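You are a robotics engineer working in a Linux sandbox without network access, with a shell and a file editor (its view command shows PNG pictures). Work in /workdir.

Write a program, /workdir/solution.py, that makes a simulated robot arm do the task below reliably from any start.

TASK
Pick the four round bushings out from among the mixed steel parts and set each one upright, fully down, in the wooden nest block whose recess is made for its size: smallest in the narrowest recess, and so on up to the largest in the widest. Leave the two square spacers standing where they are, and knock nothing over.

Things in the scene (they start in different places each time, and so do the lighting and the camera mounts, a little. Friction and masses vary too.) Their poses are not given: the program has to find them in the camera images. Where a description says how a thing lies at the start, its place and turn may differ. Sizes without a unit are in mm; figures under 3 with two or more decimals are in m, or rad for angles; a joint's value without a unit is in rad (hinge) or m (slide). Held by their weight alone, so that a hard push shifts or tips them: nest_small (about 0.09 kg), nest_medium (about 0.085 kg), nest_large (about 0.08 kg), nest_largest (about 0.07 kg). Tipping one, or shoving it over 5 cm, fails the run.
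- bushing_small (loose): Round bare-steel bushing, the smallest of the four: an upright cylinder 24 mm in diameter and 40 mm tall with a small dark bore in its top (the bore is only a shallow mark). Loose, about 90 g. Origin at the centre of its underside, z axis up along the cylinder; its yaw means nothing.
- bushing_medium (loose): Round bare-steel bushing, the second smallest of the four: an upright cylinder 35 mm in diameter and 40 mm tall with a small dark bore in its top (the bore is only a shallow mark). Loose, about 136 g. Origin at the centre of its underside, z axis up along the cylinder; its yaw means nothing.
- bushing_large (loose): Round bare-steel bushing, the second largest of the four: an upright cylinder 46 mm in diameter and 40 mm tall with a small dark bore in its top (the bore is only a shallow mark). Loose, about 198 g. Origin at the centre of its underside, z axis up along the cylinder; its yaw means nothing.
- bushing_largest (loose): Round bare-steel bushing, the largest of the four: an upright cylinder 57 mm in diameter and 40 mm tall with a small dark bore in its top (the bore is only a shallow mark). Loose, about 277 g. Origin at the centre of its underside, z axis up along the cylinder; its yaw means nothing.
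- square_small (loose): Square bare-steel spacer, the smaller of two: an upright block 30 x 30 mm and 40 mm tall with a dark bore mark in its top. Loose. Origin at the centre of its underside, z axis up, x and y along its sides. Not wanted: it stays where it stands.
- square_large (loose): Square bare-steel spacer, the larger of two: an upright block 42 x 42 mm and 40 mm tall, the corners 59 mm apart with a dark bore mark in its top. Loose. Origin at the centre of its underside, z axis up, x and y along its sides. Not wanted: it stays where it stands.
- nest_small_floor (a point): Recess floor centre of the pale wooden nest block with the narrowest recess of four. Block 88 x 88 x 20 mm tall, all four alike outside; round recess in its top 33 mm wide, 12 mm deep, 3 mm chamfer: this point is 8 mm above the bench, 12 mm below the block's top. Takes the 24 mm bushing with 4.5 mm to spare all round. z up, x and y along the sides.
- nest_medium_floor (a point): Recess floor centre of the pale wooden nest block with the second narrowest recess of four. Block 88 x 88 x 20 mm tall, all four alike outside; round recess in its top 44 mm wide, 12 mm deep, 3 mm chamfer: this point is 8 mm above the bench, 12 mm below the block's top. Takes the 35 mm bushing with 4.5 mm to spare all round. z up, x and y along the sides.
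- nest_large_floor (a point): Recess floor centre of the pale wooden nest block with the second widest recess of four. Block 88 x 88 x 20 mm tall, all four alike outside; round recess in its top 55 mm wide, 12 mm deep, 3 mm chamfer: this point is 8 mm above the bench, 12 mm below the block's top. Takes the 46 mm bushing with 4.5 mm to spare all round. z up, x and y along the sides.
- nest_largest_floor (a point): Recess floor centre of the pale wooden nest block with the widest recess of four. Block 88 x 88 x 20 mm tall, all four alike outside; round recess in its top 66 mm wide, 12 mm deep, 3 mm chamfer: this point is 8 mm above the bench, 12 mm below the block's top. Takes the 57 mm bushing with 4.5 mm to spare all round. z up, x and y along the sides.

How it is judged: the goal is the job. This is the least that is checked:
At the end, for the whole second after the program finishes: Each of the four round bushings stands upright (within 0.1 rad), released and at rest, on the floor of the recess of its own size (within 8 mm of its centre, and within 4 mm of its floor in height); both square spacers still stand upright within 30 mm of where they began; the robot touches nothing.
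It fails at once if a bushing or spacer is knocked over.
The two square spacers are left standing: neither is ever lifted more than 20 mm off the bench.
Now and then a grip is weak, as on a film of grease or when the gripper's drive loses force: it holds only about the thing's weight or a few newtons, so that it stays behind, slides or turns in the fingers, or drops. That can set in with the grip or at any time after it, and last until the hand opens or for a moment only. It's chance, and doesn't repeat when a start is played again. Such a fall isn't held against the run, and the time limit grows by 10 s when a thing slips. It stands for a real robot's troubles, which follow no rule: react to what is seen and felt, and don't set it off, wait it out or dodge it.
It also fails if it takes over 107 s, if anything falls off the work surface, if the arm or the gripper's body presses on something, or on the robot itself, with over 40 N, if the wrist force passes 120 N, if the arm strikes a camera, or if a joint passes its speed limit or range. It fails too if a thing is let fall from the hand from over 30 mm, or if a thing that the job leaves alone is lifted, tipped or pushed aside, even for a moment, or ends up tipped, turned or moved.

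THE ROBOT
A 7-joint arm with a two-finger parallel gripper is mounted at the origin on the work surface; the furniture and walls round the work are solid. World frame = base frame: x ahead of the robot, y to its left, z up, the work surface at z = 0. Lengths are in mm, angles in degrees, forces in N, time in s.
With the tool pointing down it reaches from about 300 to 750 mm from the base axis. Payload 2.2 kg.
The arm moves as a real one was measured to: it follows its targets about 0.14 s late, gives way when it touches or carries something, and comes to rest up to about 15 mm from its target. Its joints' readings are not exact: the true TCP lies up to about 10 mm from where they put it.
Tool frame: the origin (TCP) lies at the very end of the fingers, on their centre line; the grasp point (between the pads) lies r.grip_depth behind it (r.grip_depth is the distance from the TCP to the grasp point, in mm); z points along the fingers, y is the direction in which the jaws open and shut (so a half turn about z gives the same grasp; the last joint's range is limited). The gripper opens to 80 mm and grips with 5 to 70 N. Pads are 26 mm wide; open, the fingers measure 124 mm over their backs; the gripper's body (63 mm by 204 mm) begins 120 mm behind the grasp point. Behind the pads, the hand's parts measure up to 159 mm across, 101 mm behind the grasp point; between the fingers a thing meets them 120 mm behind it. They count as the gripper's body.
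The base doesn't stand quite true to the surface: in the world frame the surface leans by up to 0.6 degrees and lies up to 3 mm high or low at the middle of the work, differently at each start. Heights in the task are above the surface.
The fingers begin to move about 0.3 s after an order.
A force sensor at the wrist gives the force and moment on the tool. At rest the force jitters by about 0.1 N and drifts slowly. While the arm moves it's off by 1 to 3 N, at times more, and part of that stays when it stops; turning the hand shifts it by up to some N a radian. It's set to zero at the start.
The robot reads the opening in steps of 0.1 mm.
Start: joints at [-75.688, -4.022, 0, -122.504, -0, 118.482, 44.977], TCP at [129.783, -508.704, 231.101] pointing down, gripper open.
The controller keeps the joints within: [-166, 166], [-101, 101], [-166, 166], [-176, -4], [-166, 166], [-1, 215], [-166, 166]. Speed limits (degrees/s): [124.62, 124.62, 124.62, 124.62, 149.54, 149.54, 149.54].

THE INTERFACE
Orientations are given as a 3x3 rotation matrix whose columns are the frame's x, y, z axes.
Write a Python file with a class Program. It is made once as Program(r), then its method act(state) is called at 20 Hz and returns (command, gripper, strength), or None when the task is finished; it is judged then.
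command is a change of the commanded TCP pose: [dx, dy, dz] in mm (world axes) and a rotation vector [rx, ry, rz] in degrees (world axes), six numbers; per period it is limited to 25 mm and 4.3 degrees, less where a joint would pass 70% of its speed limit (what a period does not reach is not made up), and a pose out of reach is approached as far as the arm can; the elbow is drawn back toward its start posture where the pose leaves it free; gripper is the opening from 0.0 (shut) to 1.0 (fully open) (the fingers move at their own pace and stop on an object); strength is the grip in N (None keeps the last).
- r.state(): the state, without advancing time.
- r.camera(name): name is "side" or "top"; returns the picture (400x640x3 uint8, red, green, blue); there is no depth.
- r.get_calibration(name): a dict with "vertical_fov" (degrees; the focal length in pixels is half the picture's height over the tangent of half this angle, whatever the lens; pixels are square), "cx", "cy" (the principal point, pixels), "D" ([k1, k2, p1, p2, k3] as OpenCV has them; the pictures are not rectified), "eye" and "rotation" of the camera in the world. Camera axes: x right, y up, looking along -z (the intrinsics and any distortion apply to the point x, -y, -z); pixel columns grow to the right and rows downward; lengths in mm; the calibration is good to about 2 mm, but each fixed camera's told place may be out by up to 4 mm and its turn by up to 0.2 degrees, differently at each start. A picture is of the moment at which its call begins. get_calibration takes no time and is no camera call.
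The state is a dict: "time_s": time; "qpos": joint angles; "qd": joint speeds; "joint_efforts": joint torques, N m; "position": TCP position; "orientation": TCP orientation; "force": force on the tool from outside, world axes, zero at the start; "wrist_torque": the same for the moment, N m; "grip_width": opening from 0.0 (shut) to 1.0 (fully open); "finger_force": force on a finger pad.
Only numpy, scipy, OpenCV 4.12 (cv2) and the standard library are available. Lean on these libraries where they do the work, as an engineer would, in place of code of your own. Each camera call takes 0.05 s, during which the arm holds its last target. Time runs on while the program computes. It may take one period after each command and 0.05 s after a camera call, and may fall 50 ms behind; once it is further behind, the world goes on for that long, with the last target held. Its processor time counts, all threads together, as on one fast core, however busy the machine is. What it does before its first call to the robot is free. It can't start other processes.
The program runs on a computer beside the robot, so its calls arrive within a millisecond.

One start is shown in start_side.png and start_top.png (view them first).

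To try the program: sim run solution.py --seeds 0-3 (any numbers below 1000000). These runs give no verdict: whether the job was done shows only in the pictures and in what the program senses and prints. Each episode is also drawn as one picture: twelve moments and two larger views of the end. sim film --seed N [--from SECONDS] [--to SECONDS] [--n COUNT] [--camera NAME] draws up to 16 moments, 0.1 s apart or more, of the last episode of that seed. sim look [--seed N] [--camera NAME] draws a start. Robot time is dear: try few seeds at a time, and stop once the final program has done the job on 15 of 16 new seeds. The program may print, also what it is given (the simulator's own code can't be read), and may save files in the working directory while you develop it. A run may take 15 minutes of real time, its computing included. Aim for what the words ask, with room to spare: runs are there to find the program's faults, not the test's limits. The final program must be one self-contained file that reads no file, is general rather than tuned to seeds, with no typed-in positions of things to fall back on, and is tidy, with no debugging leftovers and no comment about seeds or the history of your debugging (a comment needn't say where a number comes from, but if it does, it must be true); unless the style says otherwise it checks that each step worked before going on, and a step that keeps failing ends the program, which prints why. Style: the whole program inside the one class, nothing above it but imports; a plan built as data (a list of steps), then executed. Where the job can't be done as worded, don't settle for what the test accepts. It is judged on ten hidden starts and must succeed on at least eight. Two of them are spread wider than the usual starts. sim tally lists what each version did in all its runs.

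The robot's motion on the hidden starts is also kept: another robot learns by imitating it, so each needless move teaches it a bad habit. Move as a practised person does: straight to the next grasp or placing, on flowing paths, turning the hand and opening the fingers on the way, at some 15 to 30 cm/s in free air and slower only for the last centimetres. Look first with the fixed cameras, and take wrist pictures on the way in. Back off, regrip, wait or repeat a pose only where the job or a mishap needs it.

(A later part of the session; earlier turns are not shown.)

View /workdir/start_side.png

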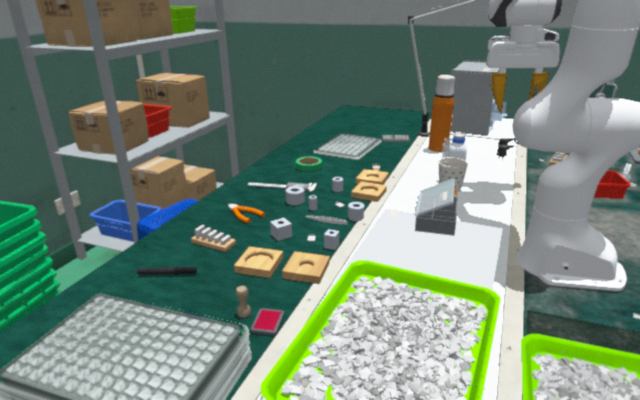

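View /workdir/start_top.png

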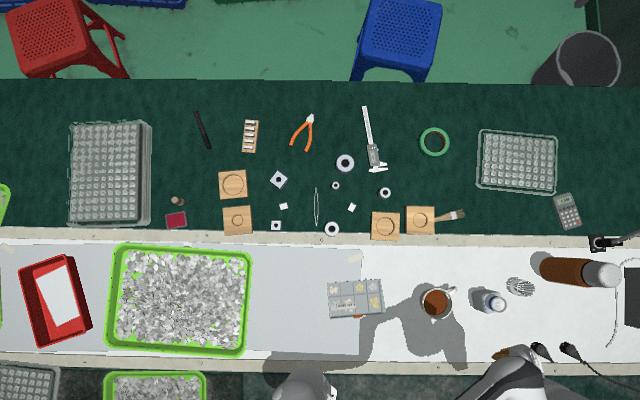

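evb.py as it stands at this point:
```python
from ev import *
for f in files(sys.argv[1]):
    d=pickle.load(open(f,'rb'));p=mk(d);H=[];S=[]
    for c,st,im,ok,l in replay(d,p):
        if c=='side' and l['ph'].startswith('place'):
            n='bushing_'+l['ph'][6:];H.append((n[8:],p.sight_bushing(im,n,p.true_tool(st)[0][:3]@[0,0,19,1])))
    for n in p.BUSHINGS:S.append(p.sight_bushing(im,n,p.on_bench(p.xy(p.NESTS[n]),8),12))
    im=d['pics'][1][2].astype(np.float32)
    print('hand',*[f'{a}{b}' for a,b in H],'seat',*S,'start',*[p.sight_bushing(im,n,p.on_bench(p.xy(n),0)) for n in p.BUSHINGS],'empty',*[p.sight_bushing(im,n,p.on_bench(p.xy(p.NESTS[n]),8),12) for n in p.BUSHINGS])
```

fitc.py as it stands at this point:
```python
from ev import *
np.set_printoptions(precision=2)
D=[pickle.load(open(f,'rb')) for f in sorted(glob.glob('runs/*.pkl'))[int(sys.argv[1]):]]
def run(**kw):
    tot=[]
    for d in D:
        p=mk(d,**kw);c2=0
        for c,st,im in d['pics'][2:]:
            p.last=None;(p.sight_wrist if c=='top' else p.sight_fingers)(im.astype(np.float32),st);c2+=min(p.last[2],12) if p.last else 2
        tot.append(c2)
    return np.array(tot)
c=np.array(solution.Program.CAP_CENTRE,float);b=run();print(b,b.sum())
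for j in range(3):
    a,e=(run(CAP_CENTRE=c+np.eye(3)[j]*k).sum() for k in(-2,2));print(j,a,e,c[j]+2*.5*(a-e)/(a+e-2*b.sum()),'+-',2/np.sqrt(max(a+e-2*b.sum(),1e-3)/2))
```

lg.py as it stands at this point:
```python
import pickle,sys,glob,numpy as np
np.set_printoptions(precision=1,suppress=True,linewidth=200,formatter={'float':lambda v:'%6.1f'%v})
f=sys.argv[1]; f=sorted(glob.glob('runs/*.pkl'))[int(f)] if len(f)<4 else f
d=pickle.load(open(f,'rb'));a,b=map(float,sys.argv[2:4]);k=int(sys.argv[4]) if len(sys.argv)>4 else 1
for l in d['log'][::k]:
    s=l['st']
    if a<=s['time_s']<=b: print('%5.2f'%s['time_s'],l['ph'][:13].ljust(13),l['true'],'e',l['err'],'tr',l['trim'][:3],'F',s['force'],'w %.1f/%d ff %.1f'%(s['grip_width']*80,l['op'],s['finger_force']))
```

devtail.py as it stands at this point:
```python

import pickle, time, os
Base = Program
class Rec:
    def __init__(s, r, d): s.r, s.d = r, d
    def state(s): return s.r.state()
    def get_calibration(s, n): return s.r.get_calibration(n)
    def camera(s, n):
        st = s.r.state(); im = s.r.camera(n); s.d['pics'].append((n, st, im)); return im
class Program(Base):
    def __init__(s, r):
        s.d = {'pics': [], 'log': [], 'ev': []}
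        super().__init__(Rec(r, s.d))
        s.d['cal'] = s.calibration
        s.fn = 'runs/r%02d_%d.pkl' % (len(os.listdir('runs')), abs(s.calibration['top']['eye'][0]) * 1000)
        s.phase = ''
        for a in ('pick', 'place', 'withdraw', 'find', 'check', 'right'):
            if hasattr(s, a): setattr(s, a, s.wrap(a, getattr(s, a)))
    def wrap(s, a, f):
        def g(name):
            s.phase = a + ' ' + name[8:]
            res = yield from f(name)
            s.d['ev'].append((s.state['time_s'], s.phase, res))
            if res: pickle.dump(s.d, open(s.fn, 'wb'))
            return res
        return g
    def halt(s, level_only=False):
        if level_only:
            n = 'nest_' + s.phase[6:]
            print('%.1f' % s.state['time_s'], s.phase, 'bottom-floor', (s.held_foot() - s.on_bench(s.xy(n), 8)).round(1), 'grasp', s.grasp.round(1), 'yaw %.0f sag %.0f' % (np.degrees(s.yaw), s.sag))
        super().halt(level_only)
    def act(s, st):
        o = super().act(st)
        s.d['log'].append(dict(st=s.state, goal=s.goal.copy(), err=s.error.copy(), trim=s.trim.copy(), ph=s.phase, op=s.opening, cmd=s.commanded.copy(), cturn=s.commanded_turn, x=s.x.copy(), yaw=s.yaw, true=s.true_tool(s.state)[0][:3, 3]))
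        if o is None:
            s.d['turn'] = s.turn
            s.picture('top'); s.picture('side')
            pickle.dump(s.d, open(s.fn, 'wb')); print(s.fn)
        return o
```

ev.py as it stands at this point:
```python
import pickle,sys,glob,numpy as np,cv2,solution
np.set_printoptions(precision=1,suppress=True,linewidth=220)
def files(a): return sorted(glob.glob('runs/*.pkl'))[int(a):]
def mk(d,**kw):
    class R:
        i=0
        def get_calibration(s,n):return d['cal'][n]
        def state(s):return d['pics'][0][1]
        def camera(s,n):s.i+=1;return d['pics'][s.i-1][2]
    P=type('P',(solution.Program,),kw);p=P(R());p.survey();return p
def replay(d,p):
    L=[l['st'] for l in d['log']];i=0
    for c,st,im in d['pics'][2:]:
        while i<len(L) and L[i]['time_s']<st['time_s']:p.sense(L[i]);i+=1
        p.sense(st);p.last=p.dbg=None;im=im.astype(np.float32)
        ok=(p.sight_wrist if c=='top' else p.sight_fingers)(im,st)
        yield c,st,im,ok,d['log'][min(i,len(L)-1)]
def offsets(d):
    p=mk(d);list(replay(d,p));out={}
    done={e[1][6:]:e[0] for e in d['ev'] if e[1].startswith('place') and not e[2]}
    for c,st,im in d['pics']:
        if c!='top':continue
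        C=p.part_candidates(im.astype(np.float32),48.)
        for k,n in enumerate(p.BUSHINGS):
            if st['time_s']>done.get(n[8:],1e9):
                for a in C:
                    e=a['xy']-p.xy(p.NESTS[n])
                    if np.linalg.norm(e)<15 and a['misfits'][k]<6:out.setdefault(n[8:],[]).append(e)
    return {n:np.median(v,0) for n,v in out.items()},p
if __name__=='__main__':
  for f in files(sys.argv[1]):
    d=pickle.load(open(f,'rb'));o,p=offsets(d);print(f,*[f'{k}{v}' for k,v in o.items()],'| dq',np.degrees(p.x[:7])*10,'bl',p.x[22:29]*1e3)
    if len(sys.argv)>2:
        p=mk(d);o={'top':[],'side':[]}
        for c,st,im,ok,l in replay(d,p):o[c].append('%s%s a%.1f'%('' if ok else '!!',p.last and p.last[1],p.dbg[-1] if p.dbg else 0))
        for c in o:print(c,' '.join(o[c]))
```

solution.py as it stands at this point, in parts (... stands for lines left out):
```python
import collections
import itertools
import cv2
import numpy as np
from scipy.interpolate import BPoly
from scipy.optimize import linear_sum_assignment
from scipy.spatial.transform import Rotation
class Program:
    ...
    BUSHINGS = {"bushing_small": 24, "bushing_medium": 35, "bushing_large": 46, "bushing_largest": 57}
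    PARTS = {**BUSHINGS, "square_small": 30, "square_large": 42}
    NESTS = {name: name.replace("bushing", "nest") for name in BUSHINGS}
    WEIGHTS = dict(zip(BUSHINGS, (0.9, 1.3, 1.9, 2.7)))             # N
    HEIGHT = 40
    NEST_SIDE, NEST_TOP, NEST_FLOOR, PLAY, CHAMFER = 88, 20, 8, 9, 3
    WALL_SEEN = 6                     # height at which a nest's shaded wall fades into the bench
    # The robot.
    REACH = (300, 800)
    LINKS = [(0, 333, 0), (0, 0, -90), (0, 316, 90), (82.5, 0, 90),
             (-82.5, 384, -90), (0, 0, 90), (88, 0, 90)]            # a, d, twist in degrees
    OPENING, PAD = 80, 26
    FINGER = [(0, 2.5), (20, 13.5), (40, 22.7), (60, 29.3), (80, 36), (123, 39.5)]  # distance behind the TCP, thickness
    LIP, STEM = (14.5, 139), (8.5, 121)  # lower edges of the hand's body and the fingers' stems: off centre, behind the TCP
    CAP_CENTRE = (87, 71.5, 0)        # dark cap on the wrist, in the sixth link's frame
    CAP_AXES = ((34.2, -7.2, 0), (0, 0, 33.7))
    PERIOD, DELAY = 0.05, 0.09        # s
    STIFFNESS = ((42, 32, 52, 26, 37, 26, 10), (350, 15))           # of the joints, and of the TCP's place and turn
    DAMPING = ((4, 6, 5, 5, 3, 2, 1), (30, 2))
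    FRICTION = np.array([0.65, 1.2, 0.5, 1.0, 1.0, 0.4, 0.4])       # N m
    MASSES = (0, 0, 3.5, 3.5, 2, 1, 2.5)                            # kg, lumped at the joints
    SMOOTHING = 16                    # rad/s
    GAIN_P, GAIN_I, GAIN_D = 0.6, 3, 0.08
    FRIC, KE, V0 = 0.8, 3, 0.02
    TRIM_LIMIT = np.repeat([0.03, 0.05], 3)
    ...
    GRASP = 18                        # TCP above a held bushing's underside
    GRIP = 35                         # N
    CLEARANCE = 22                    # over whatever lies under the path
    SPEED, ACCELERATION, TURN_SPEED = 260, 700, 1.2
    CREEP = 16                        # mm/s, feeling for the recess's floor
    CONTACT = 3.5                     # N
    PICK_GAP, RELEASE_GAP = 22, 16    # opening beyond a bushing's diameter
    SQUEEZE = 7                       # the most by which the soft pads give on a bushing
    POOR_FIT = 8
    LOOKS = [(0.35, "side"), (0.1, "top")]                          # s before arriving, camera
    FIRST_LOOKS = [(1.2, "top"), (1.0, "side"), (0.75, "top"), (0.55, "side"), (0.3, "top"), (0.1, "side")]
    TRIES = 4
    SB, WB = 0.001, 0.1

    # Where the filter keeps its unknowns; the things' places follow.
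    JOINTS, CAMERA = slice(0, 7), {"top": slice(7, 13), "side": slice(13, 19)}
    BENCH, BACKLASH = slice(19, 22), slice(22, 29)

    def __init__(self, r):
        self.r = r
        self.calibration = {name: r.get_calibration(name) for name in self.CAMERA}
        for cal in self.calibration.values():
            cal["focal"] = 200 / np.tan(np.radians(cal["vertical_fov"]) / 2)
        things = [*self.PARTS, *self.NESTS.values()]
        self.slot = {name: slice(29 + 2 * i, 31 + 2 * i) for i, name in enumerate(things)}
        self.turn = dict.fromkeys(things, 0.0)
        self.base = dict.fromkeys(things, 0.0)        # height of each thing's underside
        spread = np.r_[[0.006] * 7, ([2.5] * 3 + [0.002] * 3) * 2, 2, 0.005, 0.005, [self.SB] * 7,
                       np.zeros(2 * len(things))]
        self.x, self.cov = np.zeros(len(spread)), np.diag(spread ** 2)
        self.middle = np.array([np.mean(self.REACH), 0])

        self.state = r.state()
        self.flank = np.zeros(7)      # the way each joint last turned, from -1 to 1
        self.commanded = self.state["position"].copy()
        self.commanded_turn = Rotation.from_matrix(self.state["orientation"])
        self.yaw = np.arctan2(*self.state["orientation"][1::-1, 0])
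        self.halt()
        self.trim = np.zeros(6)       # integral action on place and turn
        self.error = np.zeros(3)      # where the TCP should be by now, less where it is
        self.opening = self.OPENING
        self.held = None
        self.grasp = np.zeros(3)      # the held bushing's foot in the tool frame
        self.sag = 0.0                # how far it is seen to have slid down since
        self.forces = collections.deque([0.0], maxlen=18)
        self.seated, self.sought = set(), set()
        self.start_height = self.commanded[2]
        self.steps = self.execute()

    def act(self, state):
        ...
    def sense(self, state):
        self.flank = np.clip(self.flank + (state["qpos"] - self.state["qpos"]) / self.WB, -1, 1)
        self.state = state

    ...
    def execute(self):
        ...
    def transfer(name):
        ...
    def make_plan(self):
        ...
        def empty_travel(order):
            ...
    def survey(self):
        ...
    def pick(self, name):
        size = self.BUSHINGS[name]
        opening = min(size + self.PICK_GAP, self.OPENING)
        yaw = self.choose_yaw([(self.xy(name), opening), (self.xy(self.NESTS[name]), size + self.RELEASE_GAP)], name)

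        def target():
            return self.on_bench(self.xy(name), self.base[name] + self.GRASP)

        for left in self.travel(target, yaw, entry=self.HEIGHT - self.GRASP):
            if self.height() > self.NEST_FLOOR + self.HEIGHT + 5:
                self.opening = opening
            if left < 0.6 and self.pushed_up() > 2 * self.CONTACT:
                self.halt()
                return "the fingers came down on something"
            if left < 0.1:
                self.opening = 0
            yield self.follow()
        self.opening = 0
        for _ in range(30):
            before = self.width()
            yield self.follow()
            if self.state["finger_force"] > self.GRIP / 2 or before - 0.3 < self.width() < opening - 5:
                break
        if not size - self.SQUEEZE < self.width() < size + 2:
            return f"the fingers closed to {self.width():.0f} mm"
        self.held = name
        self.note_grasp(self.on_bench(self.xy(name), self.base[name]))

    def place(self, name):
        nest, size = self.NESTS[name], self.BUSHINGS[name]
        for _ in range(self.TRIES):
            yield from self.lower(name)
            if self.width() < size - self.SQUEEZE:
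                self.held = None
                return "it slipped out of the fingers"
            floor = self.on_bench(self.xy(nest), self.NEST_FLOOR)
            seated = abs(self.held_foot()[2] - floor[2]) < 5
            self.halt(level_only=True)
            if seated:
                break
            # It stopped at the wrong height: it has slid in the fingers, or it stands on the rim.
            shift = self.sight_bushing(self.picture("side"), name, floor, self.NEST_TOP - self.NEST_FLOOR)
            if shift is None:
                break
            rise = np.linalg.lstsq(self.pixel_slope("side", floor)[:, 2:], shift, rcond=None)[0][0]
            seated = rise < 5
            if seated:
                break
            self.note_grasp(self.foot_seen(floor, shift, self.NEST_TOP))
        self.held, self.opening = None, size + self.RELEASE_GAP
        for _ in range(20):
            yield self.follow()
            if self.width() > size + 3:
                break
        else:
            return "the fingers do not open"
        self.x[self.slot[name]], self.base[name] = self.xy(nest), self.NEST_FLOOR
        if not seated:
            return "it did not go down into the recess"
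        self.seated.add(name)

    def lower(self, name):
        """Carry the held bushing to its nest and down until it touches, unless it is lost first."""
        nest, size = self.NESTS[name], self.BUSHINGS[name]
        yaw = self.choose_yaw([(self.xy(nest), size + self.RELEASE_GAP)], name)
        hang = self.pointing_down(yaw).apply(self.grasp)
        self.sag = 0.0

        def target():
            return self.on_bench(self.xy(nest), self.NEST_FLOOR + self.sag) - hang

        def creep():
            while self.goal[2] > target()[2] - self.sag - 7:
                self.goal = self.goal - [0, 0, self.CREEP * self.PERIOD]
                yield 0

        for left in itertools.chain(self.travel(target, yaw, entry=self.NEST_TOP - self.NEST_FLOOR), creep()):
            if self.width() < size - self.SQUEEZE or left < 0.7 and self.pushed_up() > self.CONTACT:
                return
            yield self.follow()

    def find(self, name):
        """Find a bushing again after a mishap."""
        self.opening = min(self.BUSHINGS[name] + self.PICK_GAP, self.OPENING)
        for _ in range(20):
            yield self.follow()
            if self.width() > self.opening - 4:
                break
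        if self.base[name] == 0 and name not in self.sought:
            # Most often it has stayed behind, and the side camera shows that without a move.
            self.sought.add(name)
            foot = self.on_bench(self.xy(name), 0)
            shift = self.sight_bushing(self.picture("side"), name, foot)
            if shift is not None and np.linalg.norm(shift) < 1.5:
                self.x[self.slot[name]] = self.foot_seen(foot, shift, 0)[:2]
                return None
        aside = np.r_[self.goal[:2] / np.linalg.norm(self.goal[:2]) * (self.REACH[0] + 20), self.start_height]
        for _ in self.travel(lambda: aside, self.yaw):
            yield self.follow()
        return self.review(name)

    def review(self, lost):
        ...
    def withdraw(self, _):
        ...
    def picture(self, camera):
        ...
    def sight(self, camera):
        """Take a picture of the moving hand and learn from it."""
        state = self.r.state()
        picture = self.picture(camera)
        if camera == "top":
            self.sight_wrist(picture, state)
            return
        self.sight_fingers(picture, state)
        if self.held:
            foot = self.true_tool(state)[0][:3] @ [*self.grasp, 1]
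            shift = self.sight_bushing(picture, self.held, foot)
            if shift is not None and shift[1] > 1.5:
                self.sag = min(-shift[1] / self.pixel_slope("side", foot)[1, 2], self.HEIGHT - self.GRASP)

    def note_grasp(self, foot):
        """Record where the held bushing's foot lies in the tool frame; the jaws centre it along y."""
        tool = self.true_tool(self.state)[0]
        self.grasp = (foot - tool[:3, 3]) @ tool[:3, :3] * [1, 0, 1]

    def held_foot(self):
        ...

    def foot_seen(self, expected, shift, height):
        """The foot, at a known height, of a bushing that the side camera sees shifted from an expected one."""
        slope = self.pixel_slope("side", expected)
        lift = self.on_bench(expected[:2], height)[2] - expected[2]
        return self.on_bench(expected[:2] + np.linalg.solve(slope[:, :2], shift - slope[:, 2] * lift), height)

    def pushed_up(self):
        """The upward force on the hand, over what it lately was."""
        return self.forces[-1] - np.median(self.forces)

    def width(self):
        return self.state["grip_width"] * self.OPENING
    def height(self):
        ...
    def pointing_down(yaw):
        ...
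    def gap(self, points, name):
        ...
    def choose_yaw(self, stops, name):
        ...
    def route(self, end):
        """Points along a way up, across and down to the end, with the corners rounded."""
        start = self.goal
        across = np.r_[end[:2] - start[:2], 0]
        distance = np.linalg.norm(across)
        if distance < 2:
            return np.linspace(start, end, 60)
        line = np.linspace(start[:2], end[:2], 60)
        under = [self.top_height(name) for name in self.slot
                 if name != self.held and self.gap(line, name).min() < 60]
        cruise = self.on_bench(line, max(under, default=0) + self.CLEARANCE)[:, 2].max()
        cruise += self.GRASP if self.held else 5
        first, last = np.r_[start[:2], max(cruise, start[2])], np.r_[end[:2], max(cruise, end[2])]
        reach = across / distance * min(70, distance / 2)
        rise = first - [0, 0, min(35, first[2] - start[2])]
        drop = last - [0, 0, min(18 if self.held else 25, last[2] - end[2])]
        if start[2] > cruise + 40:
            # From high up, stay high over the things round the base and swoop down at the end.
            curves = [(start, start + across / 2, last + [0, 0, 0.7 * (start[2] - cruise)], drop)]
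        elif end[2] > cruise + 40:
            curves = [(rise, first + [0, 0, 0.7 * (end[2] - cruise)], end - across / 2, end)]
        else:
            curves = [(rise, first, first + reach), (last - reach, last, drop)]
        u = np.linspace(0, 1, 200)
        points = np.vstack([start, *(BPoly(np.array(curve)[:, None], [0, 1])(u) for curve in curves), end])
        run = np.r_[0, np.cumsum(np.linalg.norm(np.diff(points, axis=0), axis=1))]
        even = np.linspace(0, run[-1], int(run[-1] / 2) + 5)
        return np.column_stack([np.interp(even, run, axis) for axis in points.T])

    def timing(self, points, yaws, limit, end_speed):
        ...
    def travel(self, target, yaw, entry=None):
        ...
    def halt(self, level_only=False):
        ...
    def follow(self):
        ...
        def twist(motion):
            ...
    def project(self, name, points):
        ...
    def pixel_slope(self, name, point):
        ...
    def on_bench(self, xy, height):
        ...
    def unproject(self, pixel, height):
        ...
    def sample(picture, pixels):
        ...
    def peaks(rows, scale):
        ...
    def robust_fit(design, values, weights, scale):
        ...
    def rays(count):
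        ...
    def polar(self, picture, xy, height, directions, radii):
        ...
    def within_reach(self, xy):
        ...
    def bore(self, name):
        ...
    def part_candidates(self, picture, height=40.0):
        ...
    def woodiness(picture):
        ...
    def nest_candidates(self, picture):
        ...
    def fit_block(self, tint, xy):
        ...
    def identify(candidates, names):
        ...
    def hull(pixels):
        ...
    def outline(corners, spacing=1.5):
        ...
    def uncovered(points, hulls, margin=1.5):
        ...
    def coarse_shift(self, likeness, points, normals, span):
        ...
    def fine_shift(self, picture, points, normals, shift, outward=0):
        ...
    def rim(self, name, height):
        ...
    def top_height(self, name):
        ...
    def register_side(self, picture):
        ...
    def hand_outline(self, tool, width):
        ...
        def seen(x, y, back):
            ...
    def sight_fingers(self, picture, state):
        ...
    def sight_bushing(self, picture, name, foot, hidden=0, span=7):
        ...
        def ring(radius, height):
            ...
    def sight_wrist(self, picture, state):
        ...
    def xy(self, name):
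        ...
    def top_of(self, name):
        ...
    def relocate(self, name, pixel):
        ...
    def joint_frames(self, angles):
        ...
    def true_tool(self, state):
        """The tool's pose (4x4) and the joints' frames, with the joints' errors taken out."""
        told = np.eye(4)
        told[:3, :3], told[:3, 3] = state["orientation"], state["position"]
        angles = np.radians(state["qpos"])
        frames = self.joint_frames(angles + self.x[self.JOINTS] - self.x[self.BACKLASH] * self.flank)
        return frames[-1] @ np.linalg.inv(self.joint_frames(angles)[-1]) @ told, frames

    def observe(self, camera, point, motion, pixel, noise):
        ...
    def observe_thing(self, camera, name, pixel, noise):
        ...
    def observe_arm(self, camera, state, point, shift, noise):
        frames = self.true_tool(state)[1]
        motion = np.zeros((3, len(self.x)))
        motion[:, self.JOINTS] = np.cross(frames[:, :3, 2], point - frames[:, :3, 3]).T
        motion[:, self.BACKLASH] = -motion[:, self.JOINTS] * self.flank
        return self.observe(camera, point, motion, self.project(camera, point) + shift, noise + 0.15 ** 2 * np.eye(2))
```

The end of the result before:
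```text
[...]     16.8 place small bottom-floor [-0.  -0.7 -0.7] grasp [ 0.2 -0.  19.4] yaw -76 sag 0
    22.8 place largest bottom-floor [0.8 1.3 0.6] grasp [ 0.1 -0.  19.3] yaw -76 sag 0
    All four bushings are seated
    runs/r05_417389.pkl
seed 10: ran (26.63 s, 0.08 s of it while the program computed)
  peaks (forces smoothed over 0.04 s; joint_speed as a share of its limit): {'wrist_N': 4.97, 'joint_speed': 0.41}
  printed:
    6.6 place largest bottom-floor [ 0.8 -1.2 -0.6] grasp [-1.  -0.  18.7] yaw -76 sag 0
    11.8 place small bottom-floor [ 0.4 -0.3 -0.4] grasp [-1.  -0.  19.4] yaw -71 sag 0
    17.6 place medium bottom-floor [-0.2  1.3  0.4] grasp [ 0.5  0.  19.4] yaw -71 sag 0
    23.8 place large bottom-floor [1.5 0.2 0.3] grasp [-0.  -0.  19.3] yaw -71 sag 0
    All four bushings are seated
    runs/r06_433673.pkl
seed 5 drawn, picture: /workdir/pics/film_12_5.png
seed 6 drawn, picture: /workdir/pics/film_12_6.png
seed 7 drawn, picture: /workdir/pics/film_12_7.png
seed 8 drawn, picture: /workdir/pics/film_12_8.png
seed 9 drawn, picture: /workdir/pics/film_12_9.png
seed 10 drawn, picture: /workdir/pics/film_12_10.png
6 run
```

```bash
cd /workdir; python3 ev.py 3 v; python3 evb.py 3; python3 fitc.py 0; python3 - <<'E'
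import pickle,glob,numpy as np
for f in sorted(glob.glob('runs/r*.pkl')):
    L=pickle.load(open(f,'rb'))['log']
    print(f,[(round(l['st']['time_s'],2),round(l['st']['finger_force']),round(l['st']['grip_width']*80,1)) for l in L if l['ph'].startswith('place') and l['op']==0 and l['st']['finger_force']<33])
E
python3 lg.py runs/r05_417389.pkl 4.4 6.6
```

```text
runs/r03_412142.pkl largest[ 0.4 -2.1] small[ 0.7 -0.5] medium[1.4 0.7] | dq [-1.9  2.8 -3.2 -1.9 -3.  -1.6  0. ] bl [ 0.1 -0.1 -0.  -0.1 -0.3 -0.1 -0. ]
top [0.9 1.1] a0.8 [ 0.3 -0. ] a0.8 [ 0. -0.] a0.9 [ 0.8 -0. ] a0.9 [ 0.1 -0.2] a0.9 [0.2 0. ] a0.9 [0. 0.] a0.8 [-0.2  0. ] a0.9 [-0.1  0. ] a1.0 [-0.1  0. ] a0.9 [-0.2 -0. ] a0.9
side [1.8 0.8] a0.7 [ 0.1 -0.5] a0.6 [0.4 0.4] a0.8 [0.1 0.3] a0.8 [-0.3 -0.2] a0.8 [-0.  -0.2] a0.8 [-0.   0.2] a0.8 [0.1 0.3] a0.9 [0.1 0.3] a0.8 [0.  0.2] a0.8 [-0.1 -0.2] a0.9
runs/r03_415527.pkl small[ 0.1 -1.6] large[-0.2 -0.9] medium[-0.6  1.6] | dq [-2.3  2.9 -3.1 -0.2 -2.8 -2.9  0. ] bl [ 0.7  0.3  0.6  0.4 -0.1 -0.4  0. ]
top [3.9 1.7] a0.9 [-0.2  0.1] a0.9 [-0.2  0.1] a1.0 [ 0.3 -0.3] a0.9 [-0.2 -0.3] a0.9 [0.2 0.2] a1.0 [-0.2 -0. ] a0.8 [-0.3  0. ] a1.0 [0.1 0. ] a1.0 [-0.2  0.2] a0.9 [ 0.4 -0.5] a0.9
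side [1.5 0.4] a0.7 [0.2 0.2] a0.8 [0.  0.2] a0.8 [0.1 0.2] a0.8 [-0.3  0.4] a0.9 [ 0.4 -0.4] a0.7 [-0.   0.2] a0.9 [0.3 0.1] a0.8 [-0.  -0.1] a0.8 [0.1 0.4] a0.8 [-0.  -0.2] a0.9
runs/r03_430308.pkl largest[ 0.2 -0.8] large[ 0.6 -0.2] small[ 1.2 -0.6] | dq [-1.3  2.1 -3.7 -1.3 -4.1 -1.4  0. ] bl [ 0.2 -0.  -0.2  0.1 -0.   0.2 -0. ]
top [3.  0.8] a0.9 [-0.1 -0.3] a0.9 [-0.2 -0.2] a0.9 [0.3 0. ] a0.9 [-0.2 -0.3] a1.0 [ 0.1 -0.1] a1.0 [ 0. -0.] a1.0 [0.2 0. ] a0.9 [0.2 0.1] a0.9 [0.2 0. ] a1.0 [0.1 0. ] a1.0
side [1.4 1.6] a0.7 [ 0.3 -0. ] a0.7 [-0.2 -0. ] a0.7 [-0.1  0.2] a0.7 [-0.3 -0. ] a0.8 [-0.1  0.1] a0.7 [-0.3  0.1] a0.8 [-0.4 -0.1] a0.8 [-0.  0.] a0.8 [-0.1  0.1] a0.8 [-0.2 -0.2] a0.8
runs/r03_431873.pkl medium[-1.1 -0.9] large[0.1 0.7] largest[ 0.3 -1.7] small[ 0.1 -0.6] | dq [-0.6  3.2 -3.3 -0.7 -1.8  0.8 -0. ] bl [ 0.3 -0.  -0.2  0.1 -0.1  0.2 -0. ]
top [2.6 0.7] a0.9 [ 0.2 -0. ] a0.9 [-0.1  0.1] a0.9 [ 0.1 -0.1] a0.9 [-0.2 -0.1] a0.9 [0.2 0.1] a1.0 [ 0. -0.] a0.9 [-0.   0.1] a1.0 [ 0.2 -0. ] a1.0 [-0.1 -0.1] a0.9 [0.1 0. ] a0.9
side [0.7 0.7] a0.7 [0.1 0. ] a0.8 [-0.1  0.2] a0.8 [0.1 0.5] a0.8 [-0.1  0.1] a0.8 [0.  0.2] a0.8 [-0.  -0.1] a0.9 [-0.2  0.1] a0.9 [-0.2 -0.2] a0.8 [-0.1  0. ] a0.8 [-0.1  0. ] a0.9
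runs/r05_417389.pkl large[-0.  -2.5] medium[ 0.9 -1.1] small[0.7 0.1] | dq [-0.6  3.7 -4.8 -0.7 -3.  -2.6  0. ] bl [ 0.5  0.1  0.9  0.5 -0.2 -0.2  0. ]
top [ 0.4 -0.6] a1.0 [ 0.5 -0.3] a0.8 [ 0.2 -0.5] a0.9 [-0.4 -0.3] a1.0 [ 0.5 -0.3] a1.0 [ 0.2 -0.3] a0.9 [-0. -0.] a0.9 [0.2 0.1] a1.0 [ 0.1 -0.2] a1.0 [-0.1  0.1] a1.0 [-0.  -0.2] a0.9
side [0.9 0.9] a0.7 !!None a0.3 [0.4 0.1] a0.8 [0.1 0.7] a0.7 [0.1 0.1] a0.8 [-0.2 -0.2] a0.9 [-0.3 -0.1] a0.9 [-0.1 -0.2] a0.8 [-0.2 -0.1] a0.9 [-0.1  0. ] a0.8 [-0.2 -0.1] a0.9
runs/r06_433673.pkl largest[ 1.2 -1.7] small[ 0.4 -1. ] medium[-0.7  1.4] | dq [-2.2  3.3 -3.2 -1.6 -2.6 -0.3  0. ] bl [-0.1  0.1 -0.   0.2  0.   0.2 -0. ]
top [1.1 0.6] a0.9 [ 0.4 -0.2] a0.9 [ 0.1 -0.2] a0.9 [-0.1  0.1] a0.9 [ 0.1 -0.1] a0.9 [-0.  0.] a1.0 [ 0.2 -0.1] a1.0 [-0.  0.] a1.0 [-0. -0.] a0.9 [-0.3  0. ] a1.0 [-0.2  0. ] a1.0
side [1.2 1.3] a0.8 !!None a0.5 [0.  0.4] a0.9 [-0.3  0.1] a0.8 [-0.3 -0. ] a0.9 [-0.2  0.2] a0.8 [0.1 0.1] a0.9 [ 0.1 -0.1] a0.8 [-0.1  0.1] a0.9 [0.1 0.3] a0.8 [0.1 0. ] a0.9
hand largest[ 0.  -0.6] small[5.6 4.3] mediumNone large[ 0.  -0.5] seat [-0.4 -0.3] [-0.8  0.1] [0.1 0.2] [-0.1 -0.3] start [-0.  -0.5] [-0.1 -0.3] [-0.1 -0.4] [-0.2 -0.4] empty None None None None
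hand small[ 0.2 -0.8] large[ 0.1 -0.2] medium[ 0.1 -0.1] largest[-0.1 -0.5] seat [-0.  -0.5] [-0.4  0.4] None [-0.5  0.4] start [ 0.  -0.5] [ 0.  -0.4] [-0.  -0.4] [ 0.1 -0.4] empty None None None None
hand largest[-0.2 -0.7] large[-0.1 -0.1] smallNone medium[ 0.1 -0.2] seat [-0.2  1.6] [ 0.1 -0.3] None [0.2 0.1] start [ 0.1 -0.4] None [ 0.1 -0.2] [ 0.1 -0.4] empty None None None None
hand medium[-0.3 -1.2] large[-0.1  0.1] largest[-0.1 -0.2] small[-0.  0.] seat [ 0.2 -0.1] [ 0.1 -0.1] [-0.1  0.5] None start [ 0.1 -0.4] [-0.2 -0.1] [-0.  -0.4] [-0.1 -0.4] empty None None None None
hand large[-0.1  0.5] medium[ 0. -0.] smallNone largest[-0.2 -0.2] seat [-0.2 -0.2] [-0.2 -0.5] [ 0.3 -0.6] [-0.8  0.1] start [ 0.1 -0.4] [ 0.2 -0.3] None [ 0.  -0.4] empty None None None None
hand largest[-0.3 -0.5] smallNone medium[-0.  -0.4] large[-0.   0.3] seat [-0.1  1.8] [-0.2  0.1] [-0.6  0.2] None start None None [-0.1 -0.2] None empty None None None None
[11.39 61.69 10.24 14.68 37.69 13.8   7.97 42.82 12.12] 212.40980039178066
0 245.58207807088766 236.39442213915558 87.1607444774633 +- 0.3741197734113774
1 215.57739637532256 226.51369154440027 70.86680060710115 +- 0.6805814798008794
2 235.65989013565874 236.7435796731464 -0.022774304815624542 +- 0.4100295133683701
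runs/r03_412142.pkl [(22.13, 22, 42.6)]
runs/r03_415527.pkl []
runs/r03_430308.pkl [(14.31, 20, 20.1), (14.36, 15, 20.6), (14.41, 15, 20.8), (14.46, 15, 20.8), (14.51, 15, 20.8), (14.56, 15, 20.8), (14.61, 15, 20.8), (14.66, 15, 20.8), (14.71, 15, 20.8), (14.76, 15, 20.8), (14.81, 15, 20.8), (14.86, 15, 20.8), (14.91, 15, 20.8), (14.96, 15, 20.8), (15.01, 15, 20.8), (15.06, 15, 20.8), (15.11, 15, 20.8), (15.16, 15, 20.8), (15.21, 15, 20.8), (15.26, 15, 20.8), (15.31, 15, 20.8), (15.36, 15, 20.8), (15.46, 15, 20.8), (15.51, 15, 20.8), (15.56, 15, 20.8), (15.61, 15, 20.8), (15.71, 15, 20.8), (15.76, 15, 20.8), (15.81, 15, 20.8), (15.86, 15, 20.8), (15.91, 15, 20.8), (15.96, 15, 20.8), (16.01, 15, 20.8), (16.06, 15, 20.8), (16.11, 15, 20.8), (16.16, 15, 20.8), (16.21, 15, 20.8), (16.26, 15, 20.8), (16.31, 15, 20.8), (16.36, 15, 20.8), (16.41, 15, 20.8), (16.46, 15, 20.8), (16.51, 15, 20.8), (16.56, 15, 20.8), (16.61, 15, 20.8), (16.66, 15, 20.8), (16.71, 15, 20.8), (16.76, 15, 20.8), (16.81, 15, 20.8), (16.86, 15, 20.8), (16.91, 15, 20.8), (16.96, 15, 20.8), (20.06, 21, 31.7)]
runs/r03_431873.pkl []
runs/r05_417389.pkl [(4.2, 19, 42.7), (8.6, 21, 31.7), (14.0, 18, 20.6), (19.35, 24, 53.7)]
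runs/r06_433673.pkl []
 4.40 place large   [ 520.1 -149.7   51.0] e [  -0.3    2.1    1.3] tr [   0.0    0.0    0.0] F [  -1.0    0.5   -1.7] w 41.4/0 ff 35.0
 4.45 place large   [ 527.3 -158.3   53.7] e [  -0.6    2.1    0.9] tr [   0.0    0.0    0.0] F [   0.4    1.0   -2.1] w 41.4/0 ff 35.0
 4.50 place large   [ 535.1 -167.0   55.6] e [  -1.0    1.6    0.6] tr [   0.0    0.0    0.0] F [  -0.5    1.1   -1.6] w 41.4/0 ff 35.0
 4.55 place large   [ 542.9 -175.7   56.6] e [  -1.1    0.8    0.5] tr [   0.0    0.0    0.0] F [  -0.1    0.4   -1.3] w 41.4/0 ff 35.0
 4.60 place large   [ 550.8 -184.7   57.2] e [  -1.0   -0.2    0.5] tr [   0.0    0.0    0.0] F [   0.1    0.7   -2.3] w 41.4/0 ff 35.0
 4.65 place large   [ 558.7 -193.9   57.6] e [  -1.0   -0.8    0.4] tr [   0.0    0.0    0.0] F [   0.3    0.7   -2.3] w 41.4/0 ff 35.0
 4.70 place large   [ 566.7 -203.6   57.9] e [  -0.9   -1.2    0.2] tr [   0.0    0.0    0.0] F [   0.4   -0.4   -2.0] w 41.4/0 ff 35.0
 4.75 place large   [ 574.5 -213.5   58.3] e [  -0.7   -1.2   -0.1] tr [   0.0    0.0    0.0] F [   0.5   -0.9   -2.6] w 41.4/0 ff 35.0
 4.85 place large   [ 589.2 -232.0   56.8] e [  -0.5   -1.4    1.3] tr [   0.0    0.0    0.0] F [   0.6   -1.0   -2.2] w 41.4/0 ff 35.0
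 4.90 place large   [ 595.4 -239.8   56.4] e [   0.1   -1.8    1.3] tr [   0.0    0.0    0.0] F [   1.0    0.2   -1.9] w 41.4/0 ff 35.0
 4.95 place large   [ 600.9 -246.9   56.0] e [   1.2   -2.9    1.2] tr [   0.0    0.0    0.0] F [  -0.4    0.4   -2.4] w 41.4/0 ff 35.0
 5.00 place large   [ 606.6 -254.0   56.0] e [   1.2   -2.8    0.5] tr [   0.0   -0.0    0.0] F [   0.3   -0.4   -2.5] w 41.4/0 ff 35.0
 5.10 place large   [ 616.6 -266.9   55.8] e [   0.5   -1.4   -1.3] tr [   0.0   -0.0    0.0] F [   0.9   -0.8   -1.4] w 41.4/0 ff 35.0
 5.15 place large   [ 620.2 -271.9   54.8] e [   0.7   -0.9   -1.7] tr [   0.0   -0.0    0.0] F [   0.1   -0.7   -1.4] w 41.4/0 ff 35.0
 5.20 place large   [ 623.2 -276.1   53.1] e [   1.2   -1.2   -1.6] tr [   0.0   -0.0    0.0] F [  -0.2   -0.2   -1.4] w 41.4/0 ff 35.0
 5.25 place large   [ 626.1 -279.9   51.0] e [   1.2   -1.1   -1.4] tr [   0.0   -0.0    0.0] F [   0.3   -0.9   -1.8] w 41.4/0 ff 35.0
 5.30 place large   [ 628.8 -283.3   48.4] e [   0.7   -0.5   -1.0] tr [   0.0   -0.0    0.0] F [   1.0   -0.8   -2.7] w 41.4/0 ff 35.0
 5.35 place large   [ 630.8 -285.9   45.4] e [   0.5   -0.1   -0.5] tr [   0.0   -0.0    0.0] F [   1.0   -0.5   -2.2] w 41.4/0 ff 35.0
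 5.40 place large   [ 631.5 -287.2   42.2] e [   0.8   -0.1    0.0] tr [   0.0   -0.0    0.0] F [   0.8   -0.8   -2.1] w 41.4/0 ff 35.0
 5.45 place large   [ 631.8 -287.9   39.1] e [   1.2   -0.3    0.4] tr [   0.0   -0.0    0.0] F [   0.5    0.1   -2.7] w 41.4/0 ff 35.0
 5.50 place large   [ 632.2 -288.4   36.4] e [   1.1   -0.2    0.5] tr [   0.0   -0.0    0.0] F [  -0.8    0.2   -2.4] w 41.4/0 ff 35.0
 5.55 place large   [ 632.5 -288.8   34.2] e [   1.1   -0.1    0.4] tr [   0.0   -0.0    0.0] F [   0.5   -0.0   -2.0] w 41.4/0 ff 35.0
 5.60 place large   [ 632.5 -289.1   32.2] e [   1.2    0.1    0.3] tr [   0.0   -0.0    0.0] F [   0.1   -0.3   -2.1] w 41.4/0 ff 35.0
 5.65 place large   [ 632.4 -289.4   30.5] e [   1.3    0.3    0.2] tr [   0.0   -0.0    0.0] F [  -0.4   -0.2   -2.2] w 41.4/0 ff 35.0
 5.70 place large   [ 632.4 -289.5   28.9] e [   1.4    0.4    0.1] tr [   0.0   -0.0    0.0] F [  -0.1   -0.7   -2.5] w 41.4/0 ff 35.0
 5.75 place large   [ 632.4 -289.5   27.6] e [   1.4    0.4    0.0] tr [   0.0   -0.0    0.0] F [   0.1   -0.5   -2.1] w 41.4/0 ff 35.0
 5.80 place large   [ 632.6 -289.5   27.3] e [   1.2    0.3   -0.9] tr [   0.0   -0.0    0.0] F [   0.0   -0.3   -0.9] w 41.4/0 ff 35.0
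 5.85 place large   [ 632.8 -289.5   27.4] e [   1.0    0.3   -2.0] tr [   0.0   -0.0    0.0] F [  -0.3   -0.1   -1.2] w 41.4/0 ff 35.0
 5.90 place large   [ 632.8 -289.4   27.2] e [   1.0    0.2    0.0] tr [   0.0   -0.0    0.0] F [  -1.0    0.2    1.8] w 41.4/62 ff 35.0
 5.95 place large   [ 632.8 -289.4   27.2] e [   1.0    0.2   -0.0] tr [   0.0   -0.0    0.0] F [  -1.5    0.3    2.0] w 41.4/62 ff 35.0
 6.00 place large   [ 632.9 -289.4   27.3] e [   0.9    0.2   -0.1] tr [   0.0   -0.0    0.0] F [  -0.7   -0.1   -0.3] w 41.4/62 ff 35.0
 6.05 place large   [ 633.0 -289.4   27.3] e [   0.8    0.2   -0.1] tr [   0.0   -0.0    0.0] F [  -0.8    0.2    0.1] w 41.4/62 ff 35.0
 6.10 place large   [ 633.0 -289.4   27.3] e [   0.8    0.2   -0.1] tr [   0.0   -0.0    0.0] F [  -1.0    0.1    0.2] w 41.4/62 ff 35.0
 6.15 place large   [ 633.0 -289.4   27.3] e [   0.8    0.2   -0.1] tr [   0.0   -0.0    0.0] F [  -0.9   -0.0    0.1] w 41.4/62 ff 35.0
 6.20 place large   [ 633.1 -289.4   27.3] e [   0.7    0.2   -0.1] tr [   0.0   -0.0    0.0] F [  -0.9   -0.0    0.0] w 41.4/62 ff 35.0
 6.25 place large   [ 633.1 -289.4   27.3] e [   0.7    0.2   -0.1] tr [   0.0   -0.0    0.0] F [  -0.9   -0.0    0.0] w 43.8/62 ff 6.8
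 6.30 place large   [ 633.2 -289.3   27.3] e [   0.6    0.1   -0.1] tr [   0.0   -0.0    0.0] F [  -0.2   -0.2   -0.3] w 47.5/62 ff 0.0
 6.35 pick medium   [ 633.5 -289.1   27.5] e [   0.3   -0.1   -0.3] tr [   0.0   -0.0    0.0] F [  -0.2   -0.1   -0.2] w 52.2/62 ff 0.0
 6.40 pick medium   [ 633.8 -289.0   27.6] e [  -0.0   -0.2   -0.4] tr [   0.0   -0.0    0.0] F [  -0.3   -0.0   -0.4] w 57.0/62 ff 0.0
 6.45 pick medium   [ 634.2 -289.0   27.9] e [  -0.4   -0.2   -0.5] tr [   0.0   -0.0    0.0] F [  -0.3   -0.1   -0.4] w 60.2/62 ff 0.0
 6.50 pick medium   [ 634.9 -289.2   28.6] e [  -1.1    0.0   -0.4] tr [   0.0   -0.0    0.0] F [   0.5    0.5   -0.4] w 61.4/62 ff 0.0
 6.55 pick medium   [ 635.9 -289.5   30.2] e [  -2.1    0.3   -0.4] tr [   0.0   -0.0    0.0] F [   0.5    0.6   -1.0] w 61.8/62 ff 0.0
 6.60 pick medium   [ 636.4 -289.7   33.2] e [  -2.6    0.6   -0.6] tr [   0.0   -0.0    0.0] F [  -0.1   -0.0   -1.5] w 61.9/62 ff 0.0
```

```bash
cd /workdir; python3 lg.py runs/r03_430308.pkl 14.1 14.7; python3 lg.py runs/r03_430308.pkl 16.7 17.5; python3 - <<'E'
s=open('solution.py').read()
def rep(a,b):
    global s
    assert a in s,a
    s=s.replace(a,b)
rep('''        self.state = r.state()
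        self.flank = np.zeros(7)      # the way each joint last turned, from -1 to 1
''','''        self.state = {**r.state(), "flank": np.zeros(7)}
''')
rep('''        self.flank = np.clip(self.flank + (state["qpos"] - self.state["qpos"]) / self.WB, -1, 1)
        self.state = state
''','''        """Keep the state, with the flank of its backlash that each joint lies on, from -1 to 1."""
        turned = np.radians(state["qpos"] - self.state["qpos"])
        self.state = {**state, "flank": np.clip(self.state["flank"] + turned / 0.002, -1, 1)}
''')
rep("self.flank)",'state["flank"])');rep("* self.flank",'* state["flank"]')
rep("[self.SB] * 7","[0.001] * 7");rep("    SB, WB = 0.001, 0.1\n","")
rep('''        state = self.r.state()
        picture = self.picture(camera)''','''        state = self.state
        picture = self.picture(camera)''')
rep('''        self.grasp = np.zeros(3)      # the held bushing's foot in the tool frame
        self.sag = 0.0                # how far it is seen to have slid down since''','''        self.taken = None             # the state in which the held bushing last stood at its known place
        self.sag = 0.0                # how far it is seen to have slid down since''')
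rep('''        self.held = name
        self.note_grasp(self.on_bench(self.xy(name), self.base[name]))''','''        self.held, self.taken = name, self.state''')
rep('''            self.note_grasp(self.foot_seen(floor, shift, self.NEST_TOP))''','''            self.x[self.slot[name]], self.base[name] = self.place_seen(floor, shift, self.NEST_TOP), self.NEST_TOP
            self.taken = self.state''')
rep("self.foot_seen(foot, shift, 0)[:2]","self.place_seen(foot, shift, 0)")
rep('''        hang = self.pointing_down(yaw).apply(self.grasp)
''','')
rep("self.NEST_FLOOR + self.sag) - hang","self.NEST_FLOOR + self.sag) - self.pointing_down(yaw).apply(self.grasp())")
rep('''            foot = self.true_tool(state)[0][:3] @ [*self.grasp, 1]
''','''            foot = self.held_foot(state)
''')
rep("shift is not None and shift[1] > 1.5","shift is not None and shift[1] > 1.5 and abs(shift[0]) < 1.2")
rep("self.held_foot()[2]","self.held_foot(self.state)[2]")
a=s.index("    def note_grasp");b=s.index("    def pushed_up")
s=s[:a]+'''    def grasp(self):
        """The held bushing's foot in the tool frame; the jaws centre it along y."""
        tool = self.true_tool(self.taken)[0]
        return (self.on_bench(self.xy(self.held), self.base[self.held]) - tool[:3, 3]) @ tool[:3, :3] * [1, 0, 1]

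    def held_foot(self, state):
        return self.true_tool(state)[0][:3] @ [*self.grasp(), 1]

    def place_seen(self, expected, shift, height):
        """Where a bushing stands, at a known height, that the side camera sees shifted from an expected foot."""
        slope = self.pixel_slope("side", expected)
        lift = self.on_bench(expected[:2], height)[2] - expected[2]
        return expected[:2] + np.linalg.solve(slope[:, :2], shift - slope[:, 2] * lift)

'''+s[b:]
rep("CAP_CENTRE = (87, 71.5, 0) ","CAP_CENTRE = (87.2, 71, 0) ")
rep('''        if distance < 2:
            return np.linspace(start, end, 60)''','''        if distance < 2:
            return np.linspace(start, end, 60)''')
open('solution.py','w').write(s)
s=open('devtail.py').read().replace("s.held_foot()","s.held_foot(s.state)").replace("s.grasp.round","s.grasp().round")
open('devtail.py','w').write(s)
s=open('ev.py').read().replace("p.sense(st);p.last","p.sense(st);st=p.state;p.last");open('ev.py','w').write(s)
E
cat > fault.py <<'E'

Dev = Program
class Program(Dev):
    """Injected faults, one per bushing in order: stay behind, rim, slid, drop."""
    def __init__(s, r):
        s.order = []; s.t0 = {}; s.used = set()
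        super().__init__(r)
    def kind(s, name):
        if name not in s.order: s.order.append(name)
        return FAULTS[s.order.index(name)]
    def on_bench(s, xy, h):
        P = Dev.on_bench(s, xy, h)
        return P + s.bias if np.ndim(h) == 0 and h == s.GRASP and hasattr(s, 'bias') else P
    def act(s, st):
        o = Dev.act(s, st)
        if o is None or ' ' not in s.phase or s.phase.startswith('with'): return o
        a, n = s.phase.split(); name = 'bushing_' + n; k = s.kind(name); s.bias = np.zeros(3)
        if name in s.used: return o
        t = st['time_s'] - s.t0.setdefault(s.phase, st['time_s'])
        if k in ('rim', 'slid'):
            b = s.pointing_down(s.yaw).apply([10, 0, 0]) if k == 'rim' else np.array([0, 0, 11.])
            if a == 'pick': s.bias = b
            else: s.taken = {**s.taken, 'position': s.taken['position'] - b}; s.used.add(name); print('inject', k, n)
        if a == 'place' and k in ('stay', 'drop'):
            t1, d = (0, .4) if k == 'stay' else (.65, .3)
            if t1 <= t < t1 + d: return o[0], (s.BUSHINGS[name] + 4) / 80, o[2]
            if t > t1 + d: s.used.add(name); print('inject', k, n, st['time_s'])
        return o
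E
(cat solution.py devtail.py; echo "FAULTS=['stay','rim','slid','drop']"; cat fault.py) > devf.py; sim run devf.py --seeds 7-8
```

```text
14.11 place small   [ 646.8  -10.9   20.6] e [   0.5    0.6   -1.3] tr [  -0.0   -0.0   -0.0] F [  -0.4    0.1    0.3] w 20.8/0 ff 34.2
14.16 place small   [ 646.8  -10.8   20.6] e [   0.5    0.5   -1.3] tr [  -0.0   -0.0   -0.0] F [  -0.1    0.2    0.6] w 20.6/0 ff 35.0
14.21 place small   [ 646.8  -10.8   20.6] e [   0.5    0.5   -1.1] tr [  -0.0   -0.0   -0.0] F [  -0.3    0.2    0.5] w 20.6/0 ff 35.0
14.26 place small   [ 646.9  -10.8   20.8] e [   0.4    0.6   -0.5] tr [   0.0   -0.0   -0.0] F [  -0.2    0.0   -1.2] w 20.6/0 ff 35.0
14.31 place small   [ 647.4  -10.9   21.7] e [  -0.1    0.6    0.2] tr [   0.0   -0.0   -0.0] F [  -0.6    0.6   -1.5] w 20.1/0 ff 19.9
14.36 place small   [ 648.0  -11.1   24.1] e [  -0.7    0.8    0.7] tr [  -0.0   -0.0   -0.0] F [  -0.1   -0.5   -1.7] w 20.6/0 ff 15.5
14.41 place small   [ 648.2  -11.4   28.2] e [  -0.9    1.1    0.8] tr [  -0.0   -0.0   -0.0] F [  -1.5    0.4   -2.1] w 20.8/0 ff 15.0
14.46 place small   [ 648.1  -11.6   34.0] e [  -0.8    1.4    0.6] tr [  -0.0   -0.0   -0.0] F [  -0.4    0.6   -1.8] w 20.8/0 ff 15.0
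14.51 place small   [ 648.3  -11.7   40.9] e [  -1.0    1.7    0.2] tr [  -0.0   -0.0   -0.0] F [  -0.3   -0.4   -0.5] w 20.8/0 ff 14.9
14.56 place small   [ 648.7  -10.9   47.9] e [  -1.3    1.7   -0.2] tr [  -0.0   -0.0   -0.0] F [  -0.1   -1.4   -0.1] w 20.8/0 ff 14.9
14.61 place small   [ 648.9   -8.6   54.3] e [  -1.4    1.3   -0.2] tr [  -0.0   -0.0   -0.0] F [   0.7   -1.5   -0.3] w 20.8/0 ff 14.9
14.66 place small   [ 649.2   -4.8   59.9] e [  -1.5    0.6    0.0] tr [  -0.0   -0.0   -0.0] F [  -0.1   -2.2   -0.4] w 20.8/0 ff 14.9
16.71 place small   [ 665.1  265.6   29.9] e [   0.4    1.1   -0.2] tr [   0.0    0.0    0.0] F [   0.2   -0.2   -0.6] w 20.8/0 ff 14.9
16.76 place small   [ 665.1  265.5   29.1] e [   0.3    1.2   -0.2] tr [   0.0    0.0    0.0] F [  -0.0   -0.3   -0.9] w 20.8/0 ff 14.9
16.81 place small   [ 665.3  265.5   28.6] e [   0.2    1.2   -0.6] tr [   0.0    0.0    0.0] F [  -0.7   -0.1    1.2] w 20.8/0 ff 14.9
16.86 place small   [ 665.3  265.5   28.5] e [   0.1    1.2   -1.3] tr [   0.0    0.0    0.0] F [  -0.6   -0.2    1.3] w 20.8/0 ff 14.9
16.91 place small   [ 665.4  265.5   28.5] e [   0.0    1.2   -2.0] tr [   0.0    0.0    0.0] F [  -0.8   -0.1    1.8] w 20.8/0 ff 14.9
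16.96 place small   [ 665.5  265.5   28.2] e [  -0.0    1.2   -2.6] tr [   0.0    0.0   -0.0] F [  -0.9   -0.3    2.1] w 20.8/0 ff 14.9
17.01 place small   [ 665.6  265.5   27.7] e [  -0.1    1.2    0.0] tr [   0.0    0.0   -0.0] F [  -1.0   -0.6    1.7] w 20.8/40 ff 14.9
17.06 place small   [ 665.6  265.5   27.0] e [  -0.2    1.2    0.8] tr [   0.0    0.0   -0.0] F [  -0.5   -0.2    1.3] w 20.9/40 ff 14.9
17.11 place small   [ 665.7  265.5   26.9] e [  -0.3    1.2    0.8] tr [   0.0    0.0   -0.0] F [   0.1    0.2   -0.1] w 19.2/40 ff 35.0
17.16 place small   [ 666.0  265.5   27.2] e [  -0.6    1.2    0.6] tr [   0.0    0.0   -0.0] F [  -0.2    0.1   -0.7] w 19.2/40 ff 35.0
17.21 place small   [ 666.2  265.4   27.2] e [  -0.7    1.3    0.5] tr [   0.0    0.0    0.0] F [  -0.2    0.1   -0.6] w 19.2/40 ff 35.0
17.26 place small   [ 666.2  265.3   27.2] e [  -0.7    1.4    0.5] tr [   0.0    0.0    0.0] F [  -0.2    0.1   -0.8] w 19.2/40 ff 35.0
17.31 place small   [ 666.1  265.4   27.2] e [  -0.7    1.3    0.5] tr [   0.0    0.0    0.0] F [  -0.2    0.1   -0.7] w 19.2/40 ff 35.0
17.36 place small   [ 666.1  265.5   27.2] e [  -0.7    1.2    0.5] tr [   0.0    0.0    0.0] F [  -0.3    0.1   -0.7] w 21.6/40 ff 7.8
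17.41 place small   [ 666.0  265.6   27.2] e [  -0.6    1.1    0.5] tr [   0.0    0.0    0.0] F [  -0.1    0.3   -0.2] w 25.4/40 ff 0.0
17.46 pick medium   [ 666.1  265.9   27.3] e [  -0.7    0.8    0.4] tr [   0.0    0.0    0.0] F [  -0.1    0.0   -0.1] w 30.0/40 ff 0.0
seed 7: ran (42.78 s, 0.53 s of it while the program computed)
  peaks (forces smoothed over 0.04 s; joint_speed as a share of its limit): {'wrist_N': 6.11, 'joint_speed': 0.42}
  printed:
    inject stay medium 4.65
    place bushing_medium: it slipped out of the fingers
    11.7 place medium bottom-floor [0.4 0.9 0.5] grasp [-0.9  0.  19.3] yaw -76 sag 0
    inject rim large
    place bushing_large: it slipped out of the fingers
    24.2 place large bottom-floor [ 0.1  0.5 -0.3] grasp [-0.3 -0.  19.2] yaw -76 sag 0
    inject slid largest
    29.1 place largest bottom-floor [ 1.3 -3.7 22.3] grasp [ 0.  -0.  19.2] yaw -76 sag 10
    place bushing_largest: it did not go down into the recess
    35.9 place largest bottom-floor [0.5 0.3 0. ] grasp [-0.   0.  19.2] yaw -76 sag 0
    inject drop small 39.3917
    39.8 place small bottom-floor [-1.1 -0.1  9. ] grasp [ 0.1 -0.  19.2] yaw -76 sag 0
    All four bushings are seated
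    runs/r09_431873.pkl
seed 8: ran (37.0 s, 0.3 s of it while the program computed)
  peaks (forces smoothed over 0.04 s; joint_speed as a share of its limit): {'wrist_N': 4.86, 'joint_speed': 0.4}
  printed:
    inject stay small 4.725
    place bushing_small: it slipped out of the fingers
    10.4 place small bottom-floor [-0.9  0.7 10.9] grasp [-0.   0.  19.6] yaw -76 sag 0
    11.7 place small bottom-floor [ 0.5 -0.8  1.8] grasp [-5.7  0.  17.3] yaw -76 sag 0
    inject rim large
    15.7 place large bottom-floor [-1.4  0.  11.4] grasp [ 0.2 -0.  19.6] yaw -61 sag 5
    inject slid medium
    21.2 place medium bottom-floor [ 0.5  0.9 11.5] grasp [-0.8 -0.  19.6] yaw -61 sag 10
    inject drop largest 25.225
    place bushing_largest: it slipped out of the fingers
    34.1 place largest bottom-floor [-0.3  0.9  1. ] grasp [-0. -0. 19.] yaw -56 sag 0
    All four bushings are seated
    runs/r09_415527.pkl
seed 7 drawn, picture: /workdir/pics/film_14_7.png
seed 8 drawn, picture: /workdir/pics/film_14_8.png
2 run
```

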